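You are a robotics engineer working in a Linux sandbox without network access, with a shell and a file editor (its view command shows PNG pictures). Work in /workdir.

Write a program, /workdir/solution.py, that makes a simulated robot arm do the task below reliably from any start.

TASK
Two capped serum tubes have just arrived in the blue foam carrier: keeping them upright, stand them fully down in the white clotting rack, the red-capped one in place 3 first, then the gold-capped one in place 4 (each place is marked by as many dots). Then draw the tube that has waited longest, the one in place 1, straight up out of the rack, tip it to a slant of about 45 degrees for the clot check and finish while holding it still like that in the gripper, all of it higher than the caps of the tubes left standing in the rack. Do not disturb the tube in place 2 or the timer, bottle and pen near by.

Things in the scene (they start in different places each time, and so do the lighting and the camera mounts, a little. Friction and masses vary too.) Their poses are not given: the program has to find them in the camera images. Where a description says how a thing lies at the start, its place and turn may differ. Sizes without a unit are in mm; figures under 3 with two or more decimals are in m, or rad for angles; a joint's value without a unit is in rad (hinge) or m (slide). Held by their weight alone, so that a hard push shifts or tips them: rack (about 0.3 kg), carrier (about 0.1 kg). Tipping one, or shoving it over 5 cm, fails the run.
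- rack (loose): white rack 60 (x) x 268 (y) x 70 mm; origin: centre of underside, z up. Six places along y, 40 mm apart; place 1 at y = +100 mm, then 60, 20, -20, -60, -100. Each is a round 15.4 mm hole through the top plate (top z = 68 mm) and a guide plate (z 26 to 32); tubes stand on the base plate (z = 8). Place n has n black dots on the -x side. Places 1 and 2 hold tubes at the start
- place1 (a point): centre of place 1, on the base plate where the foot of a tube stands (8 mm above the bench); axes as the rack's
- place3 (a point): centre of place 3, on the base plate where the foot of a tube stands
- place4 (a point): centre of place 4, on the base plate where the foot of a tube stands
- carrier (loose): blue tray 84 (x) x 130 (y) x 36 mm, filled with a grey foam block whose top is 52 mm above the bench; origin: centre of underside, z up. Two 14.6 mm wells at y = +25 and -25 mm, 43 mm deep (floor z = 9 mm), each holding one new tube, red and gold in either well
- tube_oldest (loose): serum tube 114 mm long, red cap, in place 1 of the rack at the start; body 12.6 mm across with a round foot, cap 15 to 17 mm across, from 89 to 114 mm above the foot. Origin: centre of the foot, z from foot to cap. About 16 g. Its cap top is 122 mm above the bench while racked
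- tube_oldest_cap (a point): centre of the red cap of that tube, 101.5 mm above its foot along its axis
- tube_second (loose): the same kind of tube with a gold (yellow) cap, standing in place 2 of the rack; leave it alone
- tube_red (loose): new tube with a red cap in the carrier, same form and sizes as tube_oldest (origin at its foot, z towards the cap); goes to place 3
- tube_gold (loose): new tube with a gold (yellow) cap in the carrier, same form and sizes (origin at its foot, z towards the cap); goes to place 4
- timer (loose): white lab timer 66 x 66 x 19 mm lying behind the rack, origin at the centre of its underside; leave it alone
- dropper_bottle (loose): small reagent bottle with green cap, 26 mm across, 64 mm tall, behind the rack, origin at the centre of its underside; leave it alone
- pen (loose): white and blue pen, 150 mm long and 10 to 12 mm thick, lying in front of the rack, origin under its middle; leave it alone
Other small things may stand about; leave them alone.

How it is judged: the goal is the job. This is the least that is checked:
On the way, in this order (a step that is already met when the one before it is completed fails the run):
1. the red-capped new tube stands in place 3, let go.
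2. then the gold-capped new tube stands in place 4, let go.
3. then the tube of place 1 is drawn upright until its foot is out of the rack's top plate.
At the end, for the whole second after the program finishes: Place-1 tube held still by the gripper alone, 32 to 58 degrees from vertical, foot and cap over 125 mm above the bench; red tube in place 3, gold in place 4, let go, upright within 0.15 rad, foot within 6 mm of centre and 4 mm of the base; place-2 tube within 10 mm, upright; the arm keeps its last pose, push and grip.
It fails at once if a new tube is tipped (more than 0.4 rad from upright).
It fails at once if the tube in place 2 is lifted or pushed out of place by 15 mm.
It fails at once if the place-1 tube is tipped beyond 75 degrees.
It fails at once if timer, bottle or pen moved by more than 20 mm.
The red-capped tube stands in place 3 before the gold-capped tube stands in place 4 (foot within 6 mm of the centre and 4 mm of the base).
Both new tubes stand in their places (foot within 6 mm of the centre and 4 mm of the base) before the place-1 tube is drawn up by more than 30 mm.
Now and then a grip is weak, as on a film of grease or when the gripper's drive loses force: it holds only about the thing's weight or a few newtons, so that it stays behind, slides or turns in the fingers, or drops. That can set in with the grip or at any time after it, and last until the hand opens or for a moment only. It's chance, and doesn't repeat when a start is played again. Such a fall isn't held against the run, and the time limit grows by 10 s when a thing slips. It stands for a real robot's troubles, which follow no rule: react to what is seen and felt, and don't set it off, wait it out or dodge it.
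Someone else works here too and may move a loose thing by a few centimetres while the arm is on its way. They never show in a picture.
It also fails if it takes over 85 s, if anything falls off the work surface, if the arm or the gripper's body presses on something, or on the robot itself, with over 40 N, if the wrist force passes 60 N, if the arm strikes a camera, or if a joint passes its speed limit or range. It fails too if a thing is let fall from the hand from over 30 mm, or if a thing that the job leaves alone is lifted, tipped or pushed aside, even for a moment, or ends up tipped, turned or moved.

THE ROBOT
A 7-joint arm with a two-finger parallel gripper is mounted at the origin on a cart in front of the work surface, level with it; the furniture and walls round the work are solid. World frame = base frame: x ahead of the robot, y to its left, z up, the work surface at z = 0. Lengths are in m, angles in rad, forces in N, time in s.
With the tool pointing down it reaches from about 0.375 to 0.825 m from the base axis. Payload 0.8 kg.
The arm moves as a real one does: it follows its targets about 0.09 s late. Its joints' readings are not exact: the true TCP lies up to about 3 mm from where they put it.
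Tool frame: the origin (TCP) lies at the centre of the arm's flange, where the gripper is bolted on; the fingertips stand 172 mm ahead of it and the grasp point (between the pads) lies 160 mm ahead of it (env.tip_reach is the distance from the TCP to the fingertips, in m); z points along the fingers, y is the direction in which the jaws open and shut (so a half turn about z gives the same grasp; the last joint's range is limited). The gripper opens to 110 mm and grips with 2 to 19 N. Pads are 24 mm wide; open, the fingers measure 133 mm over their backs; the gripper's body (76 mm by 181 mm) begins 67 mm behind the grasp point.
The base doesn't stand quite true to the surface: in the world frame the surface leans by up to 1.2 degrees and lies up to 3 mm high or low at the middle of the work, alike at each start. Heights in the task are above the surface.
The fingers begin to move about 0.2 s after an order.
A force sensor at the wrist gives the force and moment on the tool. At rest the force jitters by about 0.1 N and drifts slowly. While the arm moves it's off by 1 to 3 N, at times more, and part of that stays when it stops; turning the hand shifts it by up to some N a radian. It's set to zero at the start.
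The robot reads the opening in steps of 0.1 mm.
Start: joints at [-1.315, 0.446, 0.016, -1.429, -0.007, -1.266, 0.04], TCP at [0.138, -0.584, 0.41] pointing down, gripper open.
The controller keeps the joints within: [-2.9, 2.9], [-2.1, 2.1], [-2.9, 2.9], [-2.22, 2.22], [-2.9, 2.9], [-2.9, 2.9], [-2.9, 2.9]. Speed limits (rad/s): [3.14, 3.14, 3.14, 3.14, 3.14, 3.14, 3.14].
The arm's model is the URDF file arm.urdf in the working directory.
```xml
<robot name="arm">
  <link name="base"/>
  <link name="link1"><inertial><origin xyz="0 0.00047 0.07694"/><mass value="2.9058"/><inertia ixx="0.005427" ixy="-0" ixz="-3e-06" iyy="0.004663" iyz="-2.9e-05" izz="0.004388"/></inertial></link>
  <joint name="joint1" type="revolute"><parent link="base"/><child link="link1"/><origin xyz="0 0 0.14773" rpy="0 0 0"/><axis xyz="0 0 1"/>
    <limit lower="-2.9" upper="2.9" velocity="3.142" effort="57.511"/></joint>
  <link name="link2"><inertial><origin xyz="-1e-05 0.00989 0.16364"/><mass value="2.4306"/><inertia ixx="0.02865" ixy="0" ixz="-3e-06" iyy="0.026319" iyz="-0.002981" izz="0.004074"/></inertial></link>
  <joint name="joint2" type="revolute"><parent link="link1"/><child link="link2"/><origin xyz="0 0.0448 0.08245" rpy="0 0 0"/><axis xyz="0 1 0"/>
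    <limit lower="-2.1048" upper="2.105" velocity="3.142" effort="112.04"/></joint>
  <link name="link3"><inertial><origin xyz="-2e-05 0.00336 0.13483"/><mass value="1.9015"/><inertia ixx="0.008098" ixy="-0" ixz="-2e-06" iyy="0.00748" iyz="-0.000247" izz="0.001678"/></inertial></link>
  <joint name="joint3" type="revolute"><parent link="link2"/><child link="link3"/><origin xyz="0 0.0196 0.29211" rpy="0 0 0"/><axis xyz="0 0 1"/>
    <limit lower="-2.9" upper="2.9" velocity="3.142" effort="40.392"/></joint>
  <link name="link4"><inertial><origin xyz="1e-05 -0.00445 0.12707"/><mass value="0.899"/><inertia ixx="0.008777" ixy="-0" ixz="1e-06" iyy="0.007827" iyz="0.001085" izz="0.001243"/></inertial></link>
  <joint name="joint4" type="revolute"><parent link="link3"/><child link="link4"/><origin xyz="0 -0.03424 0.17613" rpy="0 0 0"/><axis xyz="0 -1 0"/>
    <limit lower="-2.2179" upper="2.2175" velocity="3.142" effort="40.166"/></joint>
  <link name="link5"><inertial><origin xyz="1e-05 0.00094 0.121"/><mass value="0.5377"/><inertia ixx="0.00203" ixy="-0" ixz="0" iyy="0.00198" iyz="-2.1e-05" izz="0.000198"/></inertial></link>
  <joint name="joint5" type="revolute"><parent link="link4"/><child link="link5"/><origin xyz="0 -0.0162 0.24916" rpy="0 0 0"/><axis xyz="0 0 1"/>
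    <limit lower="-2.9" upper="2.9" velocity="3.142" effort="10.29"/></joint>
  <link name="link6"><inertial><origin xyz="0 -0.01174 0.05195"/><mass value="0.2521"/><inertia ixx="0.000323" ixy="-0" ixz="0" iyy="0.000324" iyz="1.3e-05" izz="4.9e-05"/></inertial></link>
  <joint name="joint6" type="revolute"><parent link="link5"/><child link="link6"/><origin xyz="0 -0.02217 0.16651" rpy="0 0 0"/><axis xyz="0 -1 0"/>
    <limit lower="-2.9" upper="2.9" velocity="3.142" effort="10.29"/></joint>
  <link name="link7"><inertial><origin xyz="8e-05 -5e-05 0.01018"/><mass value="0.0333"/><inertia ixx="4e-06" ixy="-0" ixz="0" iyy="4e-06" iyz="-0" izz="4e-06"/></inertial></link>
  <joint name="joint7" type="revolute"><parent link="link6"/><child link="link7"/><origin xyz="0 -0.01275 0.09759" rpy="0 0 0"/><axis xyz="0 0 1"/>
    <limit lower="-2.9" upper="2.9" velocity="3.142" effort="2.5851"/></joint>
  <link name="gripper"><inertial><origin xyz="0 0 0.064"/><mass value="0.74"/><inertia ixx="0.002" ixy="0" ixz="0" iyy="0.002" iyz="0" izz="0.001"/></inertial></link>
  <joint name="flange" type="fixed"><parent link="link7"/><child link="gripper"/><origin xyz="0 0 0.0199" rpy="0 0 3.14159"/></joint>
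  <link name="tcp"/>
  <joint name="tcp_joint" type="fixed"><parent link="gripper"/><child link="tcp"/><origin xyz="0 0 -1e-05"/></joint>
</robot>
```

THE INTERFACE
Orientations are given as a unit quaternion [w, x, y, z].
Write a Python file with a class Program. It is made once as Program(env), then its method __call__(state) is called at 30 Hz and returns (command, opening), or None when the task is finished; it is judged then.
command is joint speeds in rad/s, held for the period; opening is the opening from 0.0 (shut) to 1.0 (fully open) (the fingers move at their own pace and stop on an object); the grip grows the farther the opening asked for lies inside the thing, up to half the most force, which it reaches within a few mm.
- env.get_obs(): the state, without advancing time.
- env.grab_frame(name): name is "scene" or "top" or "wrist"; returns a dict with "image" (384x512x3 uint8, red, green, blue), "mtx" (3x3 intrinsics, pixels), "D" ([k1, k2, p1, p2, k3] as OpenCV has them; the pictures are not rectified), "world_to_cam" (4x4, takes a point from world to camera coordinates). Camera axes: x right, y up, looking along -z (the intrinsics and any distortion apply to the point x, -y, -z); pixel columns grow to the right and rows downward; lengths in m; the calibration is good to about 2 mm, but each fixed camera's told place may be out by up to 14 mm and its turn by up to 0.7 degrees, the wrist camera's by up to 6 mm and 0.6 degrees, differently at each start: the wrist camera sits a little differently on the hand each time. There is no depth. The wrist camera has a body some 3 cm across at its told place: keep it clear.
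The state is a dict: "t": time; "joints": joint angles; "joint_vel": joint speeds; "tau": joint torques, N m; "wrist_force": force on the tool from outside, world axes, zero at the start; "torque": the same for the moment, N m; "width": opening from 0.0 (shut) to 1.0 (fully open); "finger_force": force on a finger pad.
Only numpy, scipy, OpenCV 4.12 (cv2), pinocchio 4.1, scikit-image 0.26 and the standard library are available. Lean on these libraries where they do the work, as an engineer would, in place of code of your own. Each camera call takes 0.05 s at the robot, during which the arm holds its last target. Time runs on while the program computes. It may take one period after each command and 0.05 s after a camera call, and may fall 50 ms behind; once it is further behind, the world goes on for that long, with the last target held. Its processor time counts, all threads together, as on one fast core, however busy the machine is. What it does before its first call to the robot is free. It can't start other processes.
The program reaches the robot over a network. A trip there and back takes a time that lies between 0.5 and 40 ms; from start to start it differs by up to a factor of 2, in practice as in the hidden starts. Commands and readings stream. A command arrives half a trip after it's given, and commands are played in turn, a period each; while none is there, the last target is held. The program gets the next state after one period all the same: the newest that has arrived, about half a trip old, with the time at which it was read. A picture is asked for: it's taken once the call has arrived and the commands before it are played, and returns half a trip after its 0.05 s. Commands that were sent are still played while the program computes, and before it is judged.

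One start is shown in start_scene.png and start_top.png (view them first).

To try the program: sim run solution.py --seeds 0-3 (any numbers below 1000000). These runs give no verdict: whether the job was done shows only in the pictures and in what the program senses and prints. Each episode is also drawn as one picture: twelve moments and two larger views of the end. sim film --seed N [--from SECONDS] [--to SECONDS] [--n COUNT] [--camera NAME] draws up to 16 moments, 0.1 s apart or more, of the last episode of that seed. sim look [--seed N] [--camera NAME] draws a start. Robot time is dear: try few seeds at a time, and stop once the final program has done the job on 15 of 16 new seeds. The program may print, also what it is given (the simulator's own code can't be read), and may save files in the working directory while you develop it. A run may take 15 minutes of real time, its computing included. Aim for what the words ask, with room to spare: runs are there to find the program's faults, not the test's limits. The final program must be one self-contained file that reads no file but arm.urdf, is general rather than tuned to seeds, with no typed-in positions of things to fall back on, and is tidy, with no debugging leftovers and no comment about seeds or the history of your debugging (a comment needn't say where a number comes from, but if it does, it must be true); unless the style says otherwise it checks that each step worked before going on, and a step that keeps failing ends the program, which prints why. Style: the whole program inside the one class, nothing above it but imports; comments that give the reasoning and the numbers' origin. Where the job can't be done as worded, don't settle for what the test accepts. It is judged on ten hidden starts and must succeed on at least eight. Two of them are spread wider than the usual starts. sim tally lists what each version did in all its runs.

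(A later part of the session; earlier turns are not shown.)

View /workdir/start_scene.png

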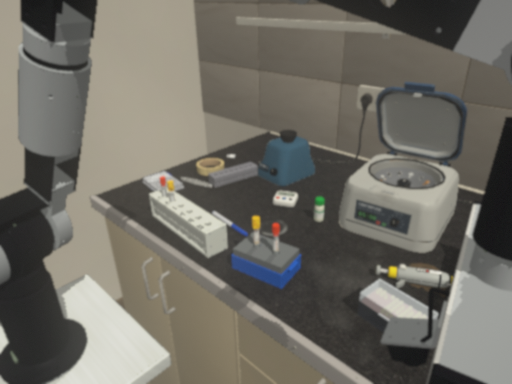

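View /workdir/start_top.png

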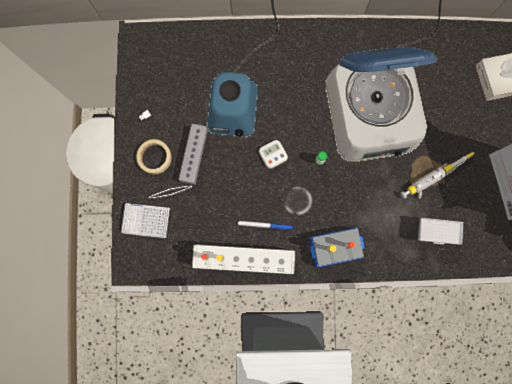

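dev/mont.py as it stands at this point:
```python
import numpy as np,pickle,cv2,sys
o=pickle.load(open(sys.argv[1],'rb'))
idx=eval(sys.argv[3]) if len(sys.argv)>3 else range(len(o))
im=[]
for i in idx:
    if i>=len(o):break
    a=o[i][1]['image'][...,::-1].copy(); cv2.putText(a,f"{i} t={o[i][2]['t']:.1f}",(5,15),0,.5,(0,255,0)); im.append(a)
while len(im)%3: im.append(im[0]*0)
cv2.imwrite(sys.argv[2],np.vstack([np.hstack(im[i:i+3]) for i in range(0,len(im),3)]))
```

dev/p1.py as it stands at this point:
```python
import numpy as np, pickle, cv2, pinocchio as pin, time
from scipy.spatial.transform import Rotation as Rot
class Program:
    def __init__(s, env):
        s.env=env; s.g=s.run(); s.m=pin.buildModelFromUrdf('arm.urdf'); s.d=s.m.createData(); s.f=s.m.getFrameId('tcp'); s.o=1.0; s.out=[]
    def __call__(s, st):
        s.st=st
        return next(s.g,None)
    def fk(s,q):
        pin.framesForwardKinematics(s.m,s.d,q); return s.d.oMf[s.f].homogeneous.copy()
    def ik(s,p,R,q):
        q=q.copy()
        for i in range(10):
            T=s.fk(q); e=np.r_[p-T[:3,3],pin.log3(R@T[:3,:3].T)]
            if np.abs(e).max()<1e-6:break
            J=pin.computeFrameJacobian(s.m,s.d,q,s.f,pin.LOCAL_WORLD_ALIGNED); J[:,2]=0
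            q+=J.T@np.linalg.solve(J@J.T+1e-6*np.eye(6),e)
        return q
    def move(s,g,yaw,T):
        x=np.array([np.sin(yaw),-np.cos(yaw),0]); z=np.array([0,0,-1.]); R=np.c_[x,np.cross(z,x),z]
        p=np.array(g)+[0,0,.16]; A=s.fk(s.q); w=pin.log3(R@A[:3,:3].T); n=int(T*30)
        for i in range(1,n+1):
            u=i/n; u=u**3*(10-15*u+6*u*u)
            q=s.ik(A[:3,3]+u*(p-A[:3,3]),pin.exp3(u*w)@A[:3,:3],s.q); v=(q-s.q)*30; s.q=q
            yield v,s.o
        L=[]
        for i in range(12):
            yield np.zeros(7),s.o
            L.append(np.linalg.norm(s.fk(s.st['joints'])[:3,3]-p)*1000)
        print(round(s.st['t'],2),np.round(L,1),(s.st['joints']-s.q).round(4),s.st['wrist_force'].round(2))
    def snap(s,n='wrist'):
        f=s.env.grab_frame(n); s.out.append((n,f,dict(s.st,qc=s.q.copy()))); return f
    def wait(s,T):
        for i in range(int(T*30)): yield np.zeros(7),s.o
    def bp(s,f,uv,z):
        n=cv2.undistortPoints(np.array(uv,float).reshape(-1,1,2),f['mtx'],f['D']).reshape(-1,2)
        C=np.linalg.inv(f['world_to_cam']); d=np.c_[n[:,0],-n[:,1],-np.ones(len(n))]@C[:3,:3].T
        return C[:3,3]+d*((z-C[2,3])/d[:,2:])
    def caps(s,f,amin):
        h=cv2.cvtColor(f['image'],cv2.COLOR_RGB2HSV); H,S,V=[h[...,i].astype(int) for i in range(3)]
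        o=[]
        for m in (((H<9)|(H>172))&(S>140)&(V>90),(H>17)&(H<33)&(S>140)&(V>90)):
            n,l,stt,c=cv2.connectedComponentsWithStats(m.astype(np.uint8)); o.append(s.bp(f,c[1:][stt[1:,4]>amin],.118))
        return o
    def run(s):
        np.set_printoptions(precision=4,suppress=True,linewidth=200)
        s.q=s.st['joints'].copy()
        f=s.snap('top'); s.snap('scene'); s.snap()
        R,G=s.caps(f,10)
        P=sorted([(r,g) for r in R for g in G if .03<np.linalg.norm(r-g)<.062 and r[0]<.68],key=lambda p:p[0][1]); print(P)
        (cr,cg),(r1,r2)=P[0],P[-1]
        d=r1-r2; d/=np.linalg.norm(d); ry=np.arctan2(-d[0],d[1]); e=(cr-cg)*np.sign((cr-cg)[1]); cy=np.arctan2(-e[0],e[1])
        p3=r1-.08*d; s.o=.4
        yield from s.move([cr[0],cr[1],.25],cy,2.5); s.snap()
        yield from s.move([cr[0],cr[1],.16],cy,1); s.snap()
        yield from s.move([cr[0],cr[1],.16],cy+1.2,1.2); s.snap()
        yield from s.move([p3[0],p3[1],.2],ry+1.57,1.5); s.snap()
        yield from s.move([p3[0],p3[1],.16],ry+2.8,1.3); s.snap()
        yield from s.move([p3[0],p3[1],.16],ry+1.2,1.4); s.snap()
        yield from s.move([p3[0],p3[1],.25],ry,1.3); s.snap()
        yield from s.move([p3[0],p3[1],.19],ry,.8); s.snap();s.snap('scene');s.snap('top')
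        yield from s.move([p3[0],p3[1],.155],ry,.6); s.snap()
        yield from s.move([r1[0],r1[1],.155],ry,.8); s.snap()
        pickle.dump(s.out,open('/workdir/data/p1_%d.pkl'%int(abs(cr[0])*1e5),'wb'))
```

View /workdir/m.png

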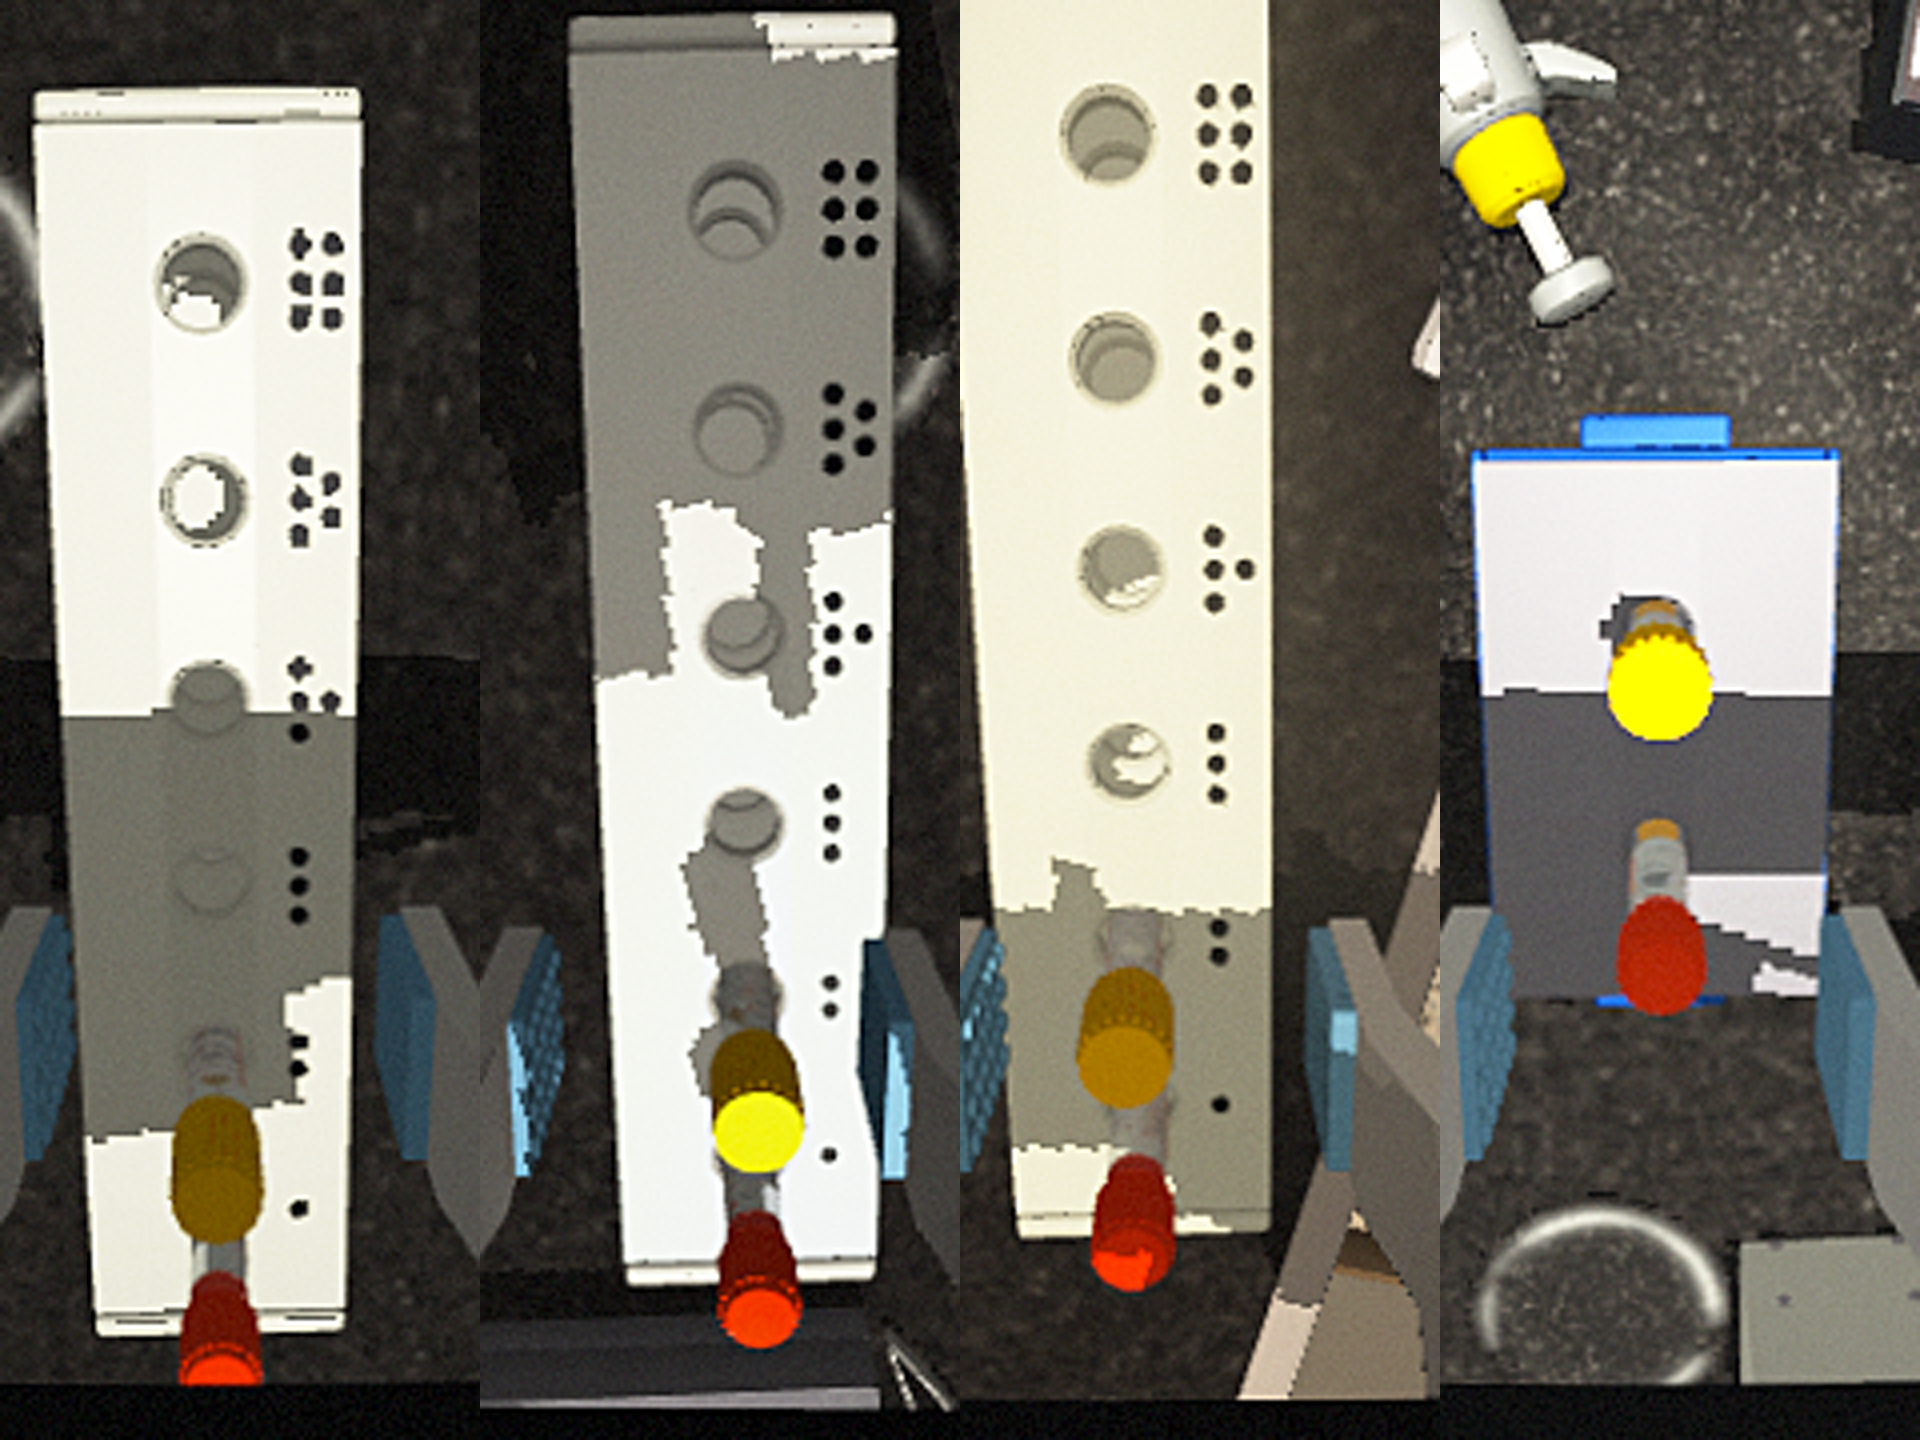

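```bash
cd /workdir; cat > dev/a1.py <<'E'
import numpy as np,pickle,cv2,pinocchio as pin,glob,time
from scipy.optimize import least_squares
from scipy.spatial import cKDTree
np.set_printoptions(precision=2,suppress=True,linewidth=170)
m=pin.buildModelFromUrdf('arm.urdf');d=m.createData();fid=m.getFrameId('tcp')
def fk(q):
    pin.framesForwardKinematics(m,d,q);return d.oMf[fid].homogeneous.copy()
def layout(a=.0185,b=.006,p=.0065):
    L=[]
    for n in range(1,7):
        for r,k in enumerate((min(n,3),n-3)):
            L+=[(-a-r*b,.14-.04*n+(i-(k-1)/2)*p,.068) for i in range(k)]
    return np.array(L)
def bp(f,C,uv,z):
    n=cv2.undistortPoints(np.array(uv,float).reshape(-1,1,2),f['mtx'],f['D']).reshape(-1,2)
    d=np.c_[n[:,0],-n[:,1],-np.ones(len(n))]@C[:3,:3].T
    return C[:3,3]+d*((z-C[2,3])/d[:,2:])
def pr(f,C,P):
    c=(P-C[:3,3])@C[:3,:3]*[1,-1,-1]; n=c[:,:2]/c[:,2:]; n=n*(1+f['D'][0]*(n*n).sum(1,keepdims=True)); return n*f['mtx'][0,0]+f['mtx'][:2,2]
def blobs(f,C):
    g=cv2.cvtColor(f['image'],cv2.COLOR_RGB2GRAY); px=f['mtx'][0,0]/(C[2,3]-.068)*.004
    k=int(px*1.6)|1; k+=2
    cl=cv2.morphologyEx(g,cv2.MORPH_CLOSE,cv2.getStructuringElement(cv2.MORPH_ELLIPSE,(k,k)))
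    r=g/np.maximum(cl,1).astype(np.float32)
    n,l,s,c=cv2.connectedComponentsWithStats(((r<.4)&(cl>60)).astype(np.uint8),connectivity=4)
    A=np.pi/4*px*px
    ok=(s[:,4]>.2*A)&(s[:,4]<1.8*A)&(s[:,2:4].max(1)<1.5*px+1)
    return c[ok]
def match(P,M):
    p=P[:,0]+1j*P[:,1];mm=M[:,0]+1j*M[:,1]
    i,j=np.nonzero((p.imag[:,None]-p.imag)>.05);a,b=np.nonzero((mm.imag[:,None]-mm.imag)>.06)
    s=(p[i]-p[j])[:,None]/(mm[a]-mm[b]); u,v=np.nonzero((abs(abs(s)-1)<.06)&(abs(np.angle(s))<.7))
    h=p[i[u],None]+s[u,v,None]*(mm-mm[a[v],None])
    dist,idx=cKDTree(P[:,:2]).query(np.stack([h.real,h.imag],-1),distance_upper_bound=.0015)
    best=np.argmax(np.clip(1-(dist/.0015)**2,0,1).sum(1)); ok=np.isfinite(dist[best]); return np.nonzero(ok)[0],idx[best][ok],len(h)
def X(v):
    T=np.eye(4);T[:3,:3]=pin.exp3(v[3:6]);T[:3,3]=v[:3];return T
if __name__=='__main__':
  rect=[];pads=[]
  for fn in sorted(glob.glob('data/p1_*')):
    o=pickle.load(open(fn,'rb')); V=[]
    M0=np.linalg.inv(fk(o[2][2]['joints']))@np.linalg.inv(o[2][1]['world_to_cam'])
    for i in (6,7,8,9,10,13,14):
        f=o[i][1];C=np.linalg.inv(f['world_to_cam']);t=time.time();b=blobs(f,C);a,k,nh=match(bp(f,C,b,.068),layout());print(i,len(b),len(a),nh,round(time.time()-t,3),(np.linalg.inv(fk(o[i][2]['joints']))@C)[:3,3]*1e3);V.append((f,C,a,b[k]))
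    c=bp(V[0][0],V[0][1],V[0][3],.068).mean(0)
    def res(x,V,free):
        R=X(x[6:12]);L=layout(.0185,.006+x[12]*free,.0065+x[13]*free)@R[:3,:3].T+R[:3,3]
        return np.r_[np.concatenate([(pr(f,C@np.linalg.inv(M0)@mk(x),L[a])-b).ravel() for f,C,a,b in V]),x[:3]/.004*.5,x[3:6]/.007*.5,x[8]/.004*.5]
    def mk(x):
        M=M0.copy();M[:3,3]+=x[:3];M[:3,:3]=pin.exp3(x[3:6])@M[:3,:3];return M
    for sub in ([0,3],[0,4],[2,5],[1,5],[0,3,5],[3,4,5,6],range(7)):
        x0=np.zeros(14);x0[6:8]=c[:2]
        r=least_squares(res,x0,args=([V[i] for i in sub],len(sub)==7),x_scale=.001);x=r.x
        print(list(sub),'cam',x[:3]*1e3,np.degrees(x[3:6]),'rack',x[6:9]*1e3,np.degrees(x[9:12]),x[12:]*1e3,'rms %.2f'%np.sqrt(np.mean(r.fun**2)))
    R=X(x[6:12]);gx,gy=np.meshgrid(np.arange(-200,201)*.0002,np.arange(-700,701)*.0002)
    P=np.c_[gx.ravel(),gy.ravel(),np.full(gx.size,.068)]@R[:3,:3].T+R[:3,3]
    for f,C,a,b in (V[0],V[5]):
        uv=pr(f,C@np.linalg.inv(M0)@mk(x),P).reshape(*gx.shape,2).astype(np.float32);im=cv2.remap(f['image'][...,::-1],uv,None,cv2.INTER_CUBIC)
        g=im[100:700].mean((0,2));gr=np.gradient(g);print('edges',(np.argmax(gr[:70])-200)*.2,(np.argmin(gr[300:])+100)*.2)
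        for n in range(6):
            for t in np.arange(0,6.28,.4):cv2.circle(im,(int(round(200+38.5*np.cos(t))),int(round(200+200*n+38.5*np.sin(t)))),1,(0,0,255))
        rect.append(im)
    pads.append((fn,mk(x)))
  pickle.dump(pads,open('data/mounts.pk','wb'))
  cv2.imwrite('m.png',np.hstack(rect))
E
OMP_NUM_THREADS=1 python3 dev/a1.py
```

View /workdir/m.png

```text
6 117 20 8216 0.037 [69.07  0.07 19.97]
7 113 21 9964 0.037 [69.02  0.03 20.02]
8 104 20 5379 0.023 [69.03  0.06 19.98]
9 160 21 17274 0.071 [69.04  0.05 19.91]
10 105 21 7497 0.027 [69.05  0.1  20.01]
13 80 21 5920 0.02 [69.04  0.06 19.98]
14 98 10 6139 0.021 [69.01  0.05 19.97]
[0, 3] cam [ 3.48  3.9  -0.76] [-0.21  0.17 -0.05] rack [426.02 182.39  -0.77] [-0.39  2.3  16.16] [0. 0.] rms 0.17
[0, 4] cam [ 3.46  3.97 -0.66] [-0.19  0.15 -0.05] rack [425.89 182.51  -0.65] [-0.25  2.32 16.11] [0. 0.] rms 0.18
[2, 5] cam [ 3.39  4.24 -0.46] [-0.13  0.15 -0.05] rack [427.14 182.91  -0.46] [-0.01  1.05 16.14] [0. 0.] rms 0.19
[1, 5] cam [ 3.11  4.1  -0.32] [-0.17  0.2  -0.05] rack [427.89 183.16  -0.33] [ 0.08  0.39 16.12] [0. 0.] rms 0.17
[0, 3, 5] cam [ 2.7   3.1  -0.56] [-0.37  0.3  -0.04] rack [426.91 182.66  -0.57] [-0.27  1.44 16.12] [0. 0.] rms 0.17
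[3, 4, 5, 6] cam [-0.01  0.13 -0.49] [-0.36  0.24  0.43] rack [430.43 186.64  -0.33] [-0.19  0.51 15.65] [0. 0.] rms 0.19
[0, 1, 2, 3, 4, 5, 6] cam [ 3.24  4.14 -0.42] [-0.3   0.19  0.43] rack [428.2  182.96  -0.29] [-0.06  0.02 15.7 ] [0.21 0.13] rms 0.18
edges -30.0 37.2
edges -30.0 30.200000000000003
6 114 20 11360 0.043 [69.03  0.08 19.99]
7 67 21 5657 0.018 [69.02  0.06 20.05]
8 77 19 4589 0.015 [69.04  0.07 20.  ]
9 174 21 19207 0.075 [69.03  0.06 19.91]
10 109 21 10766 0.037 [69.04  0.06 19.98]
13 68 21 4857 0.017 [69.04  0.07 19.99]
14 76 15 7179 0.023 [69.01  0.05 19.97]
[0, 3] cam [1.81 0.35 0.59] [-0.12 -0.01 -0.  ] rack [490.61  86.05   0.59] [0.23 1.1  3.37] [0. 0.] rms 0.21
[0, 4] cam [1.87 0.41 0.8 ] [-0.12 -0.11 -0.  ] rack [489.8   86.17   0.8 ] [0.41 1.53 3.3 ] [0. 0.] rms 0.21
[2, 5] cam [1.16 0.17 0.69] [-0.14 -0.01 -0.  ] rack [489.59  85.95   0.69] [0.13 1.55 3.39] [0. 0.] rms 0.22
[1, 5] cam [1.03 0.83 0.9 ] [ 0.01  0.06 -0.01] rack [491.77  85.73   0.9 ] [ 0.   -0.36  3.4 ] [0. 0.] rms 0.25
[0, 3, 5] cam [-0.11 -1.34  0.54] [-0.48  0.31  0.02] rack [490.46  85.68   0.51] [-0.13  0.99  3.34] [0. 0.] rms 0.24
[3, 4, 5, 6] cam [0.01 0.08 0.92] [-0.47  0.28  0.28] rack [492.76  85.93   1.02] [ 0.01 -1.85  3.03] [0. 0.] rms 0.28
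[0, 1, 2, 3, 4, 5, 6] cam [ 0.29 -0.56  1.16] [-0.41  0.25  0.28] rack [493.54  85.82   0.79] [ 0.02 -1.76  3.09] [0.08 0.07] rms 0.27
edges -30.200000000000003 38.2
edges -30.0 30.200000000000003
6 100 19 8370 0.029 [69.03  0.04 19.97]
7 56 19 2917 0.011 [69.    0.06 20.02]
8 38 19 2508 0.009 [69.03  0.07 19.98]
9 110 21 10541 0.038 [69.03  0.06 19.88]
10 51 21 4518 0.015 [69.03  0.07 19.98]
13 39 21 4050 0.014 [69.03  0.07 19.97]
14 64 11 4785 0.017 [69.02  0.07 19.96]
[0, 3] cam [ 3.86 -0.45 -0.74] [0.1  0.36 0.01] rack [606.22  69.38  -0.74] [  0.72   3.36 -13.8 ] [0. 0.] rms 0.19
[0, 4] cam [ 4.12 -0.61 -0.73] [0.07 0.3  0.01] rack [606.24  69.29  -0.73] [  0.62   3.33 -13.79] [0. 0.] rms 0.17
[2, 5] cam [ 5.01 -0.68 -0.62] [0.01 0.18 0.01] rack [607.36  68.77  -0.62] [  0.55   2.19 -13.82] [0. 0.] rms 0.15
[1, 5] cam [ 5.31 -0.81 -0.4 ] [-0.02  0.07  0.01] rack [608.49  68.74  -0.4 ] [  0.53   1.24 -13.8 ] [0. 0.] rms 0.17
[0, 3, 5] cam [ 4.29 -0.58 -0.81] [0.08 0.28 0.01] rack [606.08  69.32  -0.81] [  0.65   3.49 -13.8 ] [0. 0.] rms 0.18
[3, 4, 5, 6] cam [-0.    0.07 -0.72] [0.08 0.25 0.09] rack [607.21  73.73  -0.85] [  0.64   3.   -13.87] [0. 0.] rms 0.17
[0, 1, 2, 3, 4, 5, 6] cam [ 4.9  -0.16 -0.17] [0.13 0.18 0.08] rack [610.05  68.37  -0.4 ] [  0.37  -0.06 -13.85] [0.22 0.12] rms 0.16
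edges -30.200000000000003 40.0
edges -30.200000000000003 30.0
```

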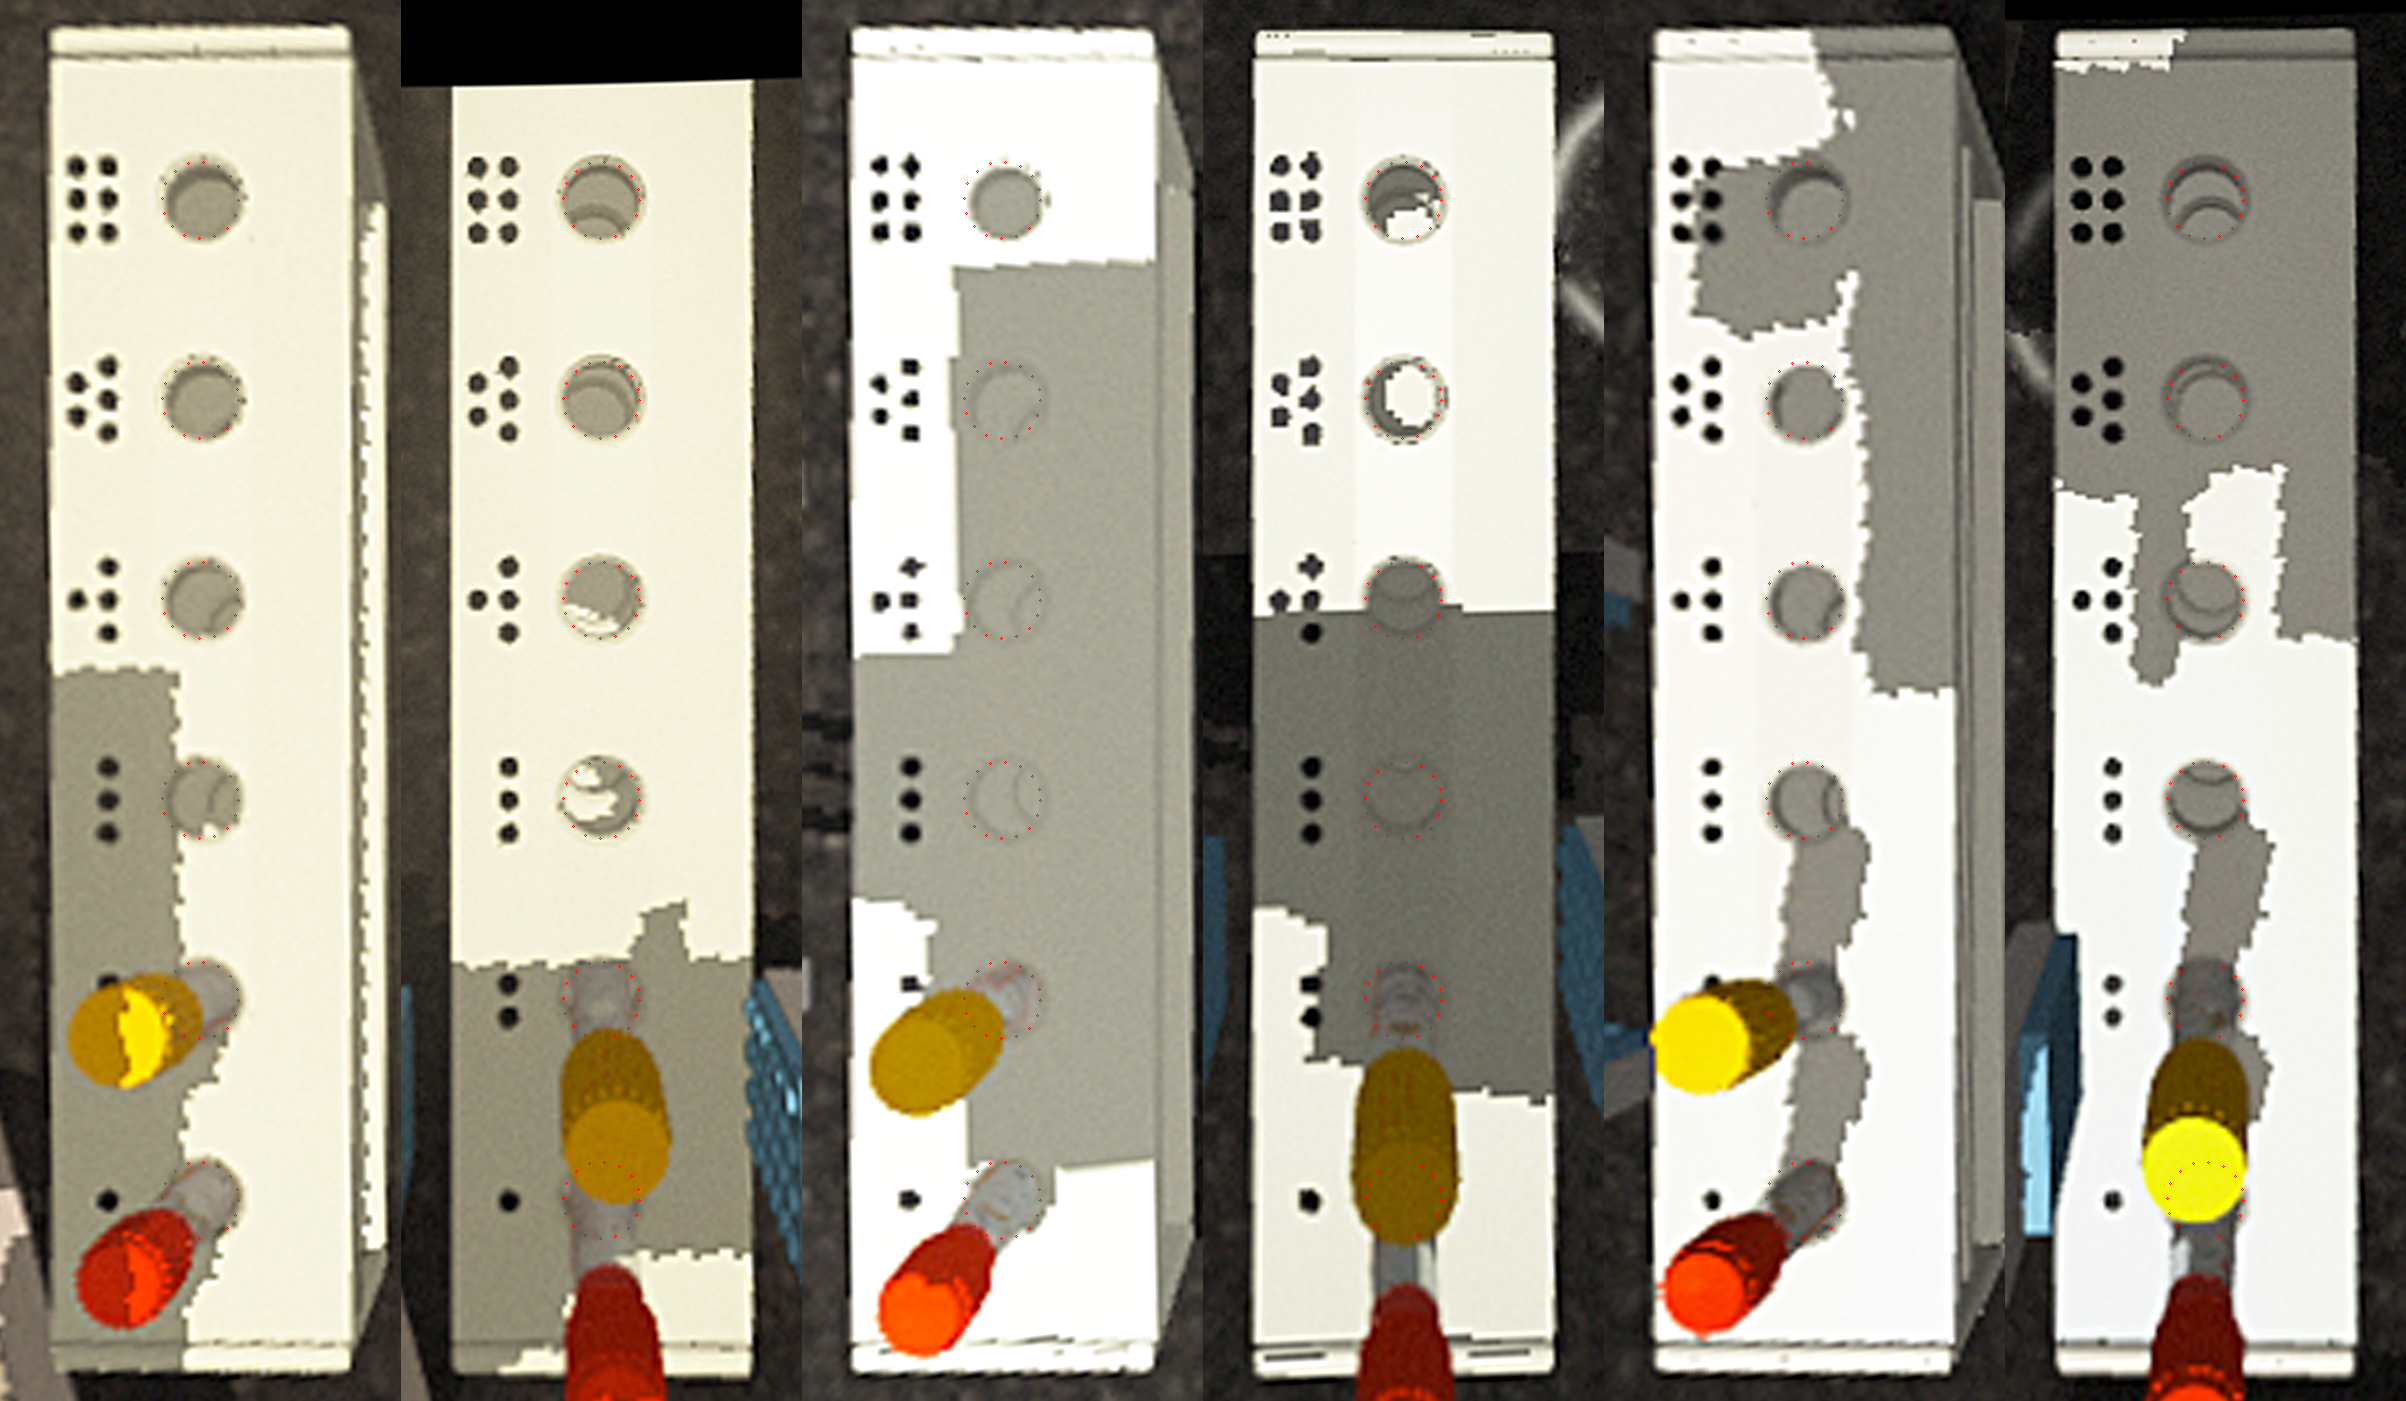

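```bash
cd /workdir; cat > dev/a2.py <<'E'
import sys;sys.path.insert(0,'dev')
from a1 import *
ims=[]
for fn,M in pickle.load(open('data/mounts.pk','rb')):
    o=pickle.load(open(fn,'rb'));f=o[2][1];col=[]
    for y in (-.055,.055):
        gx,gz=np.meshgrid(np.arange(-250,251)*.0001,np.arange(1150,1851)*.0001)
        uv=pr(f,M,np.c_[gx.ravel(),np.full(gx.size,y),gz.ravel()]).reshape(*gx.shape,2).astype(np.float32)
        im=cv2.remap(f['image'][...,::-1],uv,None,cv2.INTER_CUBIC)
        for z in (130,140,150,160,172):cv2.line(im,(0,z*10-1150),(500,z*10-1150),(0,0,255))
        for x in (-12,0,12):cv2.line(im,(250+x*10,0),(250+x*10,700),(0,0,255))
        col.append(im)
    ims.append(np.vstack(col))
cv2.imwrite('m.png',np.hstack(ims))
E
python3 dev/a2.py
python3 - <<'E'
s=open('/workdir/dev/p1.py').read()
i=s.index("        yield from s.move([cr[0],cr[1],.25]")
s=s[:i]+'''        yield from s.move([cr[0],cr[1],.17],cy,2.5); f=s.snap()
        R,G=s.caps(f,100); c=min(R,key=lambda r:np.linalg.norm(r-cr))+[0,.001,0]; print(c)
        yield from s.move([c[0],c[1],.14],cy,.6); s.snap()
        yield from s.move([c[0],c[1],.108],cy,.6); s.snap()
        s.o=0
        for i in range(30):
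            yield from s.wait(.034)
            if i%2:print(round(s.st['t'],2),round(s.st['width']*110,1),s.st['finger_force'],s.st['wrist_force'],s.st['torque'])
        s.snap()
        yield from s.move([c[0],c[1],.13],cy,.6); s.snap()
        yield from s.move([c[0],c[1],.24],cy,1); s.snap(); s.snap('scene')
        yield from s.move([p3[0]-.07,p3[1],.24],ry,1.5); s.snap()
        yield from s.move([p3[0],p3[1],.24],ry,1); s.snap()
        yield from s.move([p3[0],p3[1],.18],ry,1); s.snap(); s.snap('scene')
        print(s.st)
        pickle.dump(s.out,open('/workdir/data/p2_%d.pkl'%int(abs(cr[0])*1e5),'wb'))
'''
open('/workdir/dev/p2.py','w').write(s)
E
sim run dev/p2.py --seeds 3;  python3 dev/mont.py data/p2_*.pkl m2.png "range(3,15)"
```

View /workdir/m.png

View /workdir/m2.png

```text
seed 3: ran (15.27 s)
  peaks (forces smoothed over 0.04 s; joint_speed as a share of its limit): {'wrist_N': 0.78, 'joint_speed': 0.31}
  printed:
    [(array([ 0.5551, -0.204 ,  0.118 ]), array([ 0.5566, -0.2537,  0.118 ])), (array([0.4842, 0.1718, 0.118 ]), array([0.486 , 0.1316, 0.118 ]))]
    3.1 [1.1 0.9 0.9 0.9 0.9 0.9 0.9 0.8 0.8 0.8 0.8 0.8] [-0.0004 -0.0009  0.      0.0006 -0.0001  0.      0.0001] [-0.17 -0.4  -0.15]
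    [ 0.5571 -0.1909  0.118 ]
    4.17 [1.3 0.9 0.8 0.9 0.9 0.9 0.9 0.9 0.9 0.9 0.9 0.9] [ 0.0003 -0.0001 -0.      0.0017 -0.0003 -0.      0.    ] [-0.1   0.01  0.04]
    5.24 [0.7 0.3 0.3 0.4 0.4 0.4 0.4 0.4 0.4 0.4 0.4 0.4] [ 0.0003 -0.0001  0.      0.0006 -0.0002  0.0001 -0.    ] [ 0.01  0.05 -0.22]
    5.38 44.0 0.0 [-0.2522 -0.2174 -0.4707] [ 0.0009  0.0091 -0.005 ]
    5.44 44.0 0.0 [-0.1018 -0.0052 -0.0486] [0.0113 0.0051 0.0008]
    5.51 44.0 0.0 [-0.1075 -0.2347 -0.2658] [0.0081 0.0058 0.0046]
    5.58 40.9 0.0 [-0.2   -0.109 -0.278] [ 0.0105  0.0049 -0.008 ]
    5.64 33.0 0.0 [ 0.0094 -0.1961 -0.3179] [-0.0056 -0.0058  0.0024]
    5.71 24.0 0.0 [-0.048  -0.0138 -0.1786] [ 0.0105 -0.0085 -0.0021]
    5.78 14.9 9.563463181257248 [ 0.5533 -0.0991 -0.4677] [ 0.004  -0.0221 -0.01  ]
    5.84 14.9 9.495549201965332 [-0.1484 -0.2806 -0.1626] [0.0047 0.024  0.0007]
    5.91 14.9 9.495406597852707 [-0.1128 -0.0098 -0.1671] [0.0069 0.03   0.0045]
    5.97 14.9 9.495524615049362 [ 0.1199 -0.0873 -0.1478] [ 0.0048  0.0243 -0.0004]
    6.04 14.9 9.495474100112915 [-0.2321 -0.1579 -0.0047] [-0.0006  0.0253 -0.0074]
    6.11 14.9 9.495587199926376 [-0.268  -0.0515  0.0266] [ 0.0106  0.0202 -0.0049]
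    6.17 14.9 9.495431184768677 [-0.0757 -0.1319 -0.0371] [ 0.0077  0.0222 -0.0053]
    6.24 14.9 9.495521038770676 [-0.1956 -0.1932  0.0536] [ 0.0062  0.0274 -0.0046]
    6.31 14.9 9.49552908539772 [-0.1689 -0.0285  0.0481] [0.0072 0.0231 0.006 ]
    7.38 [0.1 0.4 0.5 0.5 0.6 0.6 0.6 0.6 0.7 0.7 0.7 0.8] [ 0.0003 -0.0009  0.      0.0005 -0.0009 -0.0001  0.0006] [-0.65 -0.23 -0.25]
    8.85 [0.7 0.8 0.8 0.8 0.8 0.8 0.8 0.8 0.9 0.8 0.8 0.8] [-0.0002 -0.0009 -0.      0.0008 -0.0002 -0.0001  0.    ] [-0.05 -0.28 -0.53]
    10.88 [1.9 1.6 1.4 1.3 1.3 1.2 1.2 1.1 1.1 1.1 1.  1. ] [-0.0011 -0.001  -0.0001  0.0012  0.0001 -0.0001 -0.0001] [ 0.05 -0.33 -0.47]
    12.36 [0.5 0.6 0.6 0.6 0.6 0.6 0.6 0.6 0.6 0.6 0.6 0.6] [ 0.     -0.0007 -0.0001  0.0007 -0.0001 -0.      0.    ] [ 0.24 -0.   -0.34]
    13.82 [0.9 0.8 0.8 0.8 0.8 0.8 0.8 0.8 0.8 0.8 0.8 0.8] [-0.0002 -0.0006 -0.      0.0011 -0.0002  0.0001 -0.0002] [-0.02 -0.31 -0.35]
    {'t': 13.825, 'joints': array([ 0.2156,  0.3063,  0.0156, -1.8173, -0.0058, -1.0163,  1.7595]), 'joint_vel': array([-0.0011, -0.0006, -0.0006,  0.0015,  0.0001,  0.0007, -0.0004]), 'tau': array([-1.7083, -9.3499, -1.9757,  3.5499, -0.8592,  0.3248,  0.1277]), 'wrist_force': array([-0.0166, -0.3086, -0.3496]), 'torque': array([ 0.0137, -0.002 ,  0.0025]), 'finger_force': 9.495573341846466, 'width': 0.13539694100509833}
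seed 3 drawn, picture: /workdir/pics/film_5_3.png
1 run
```

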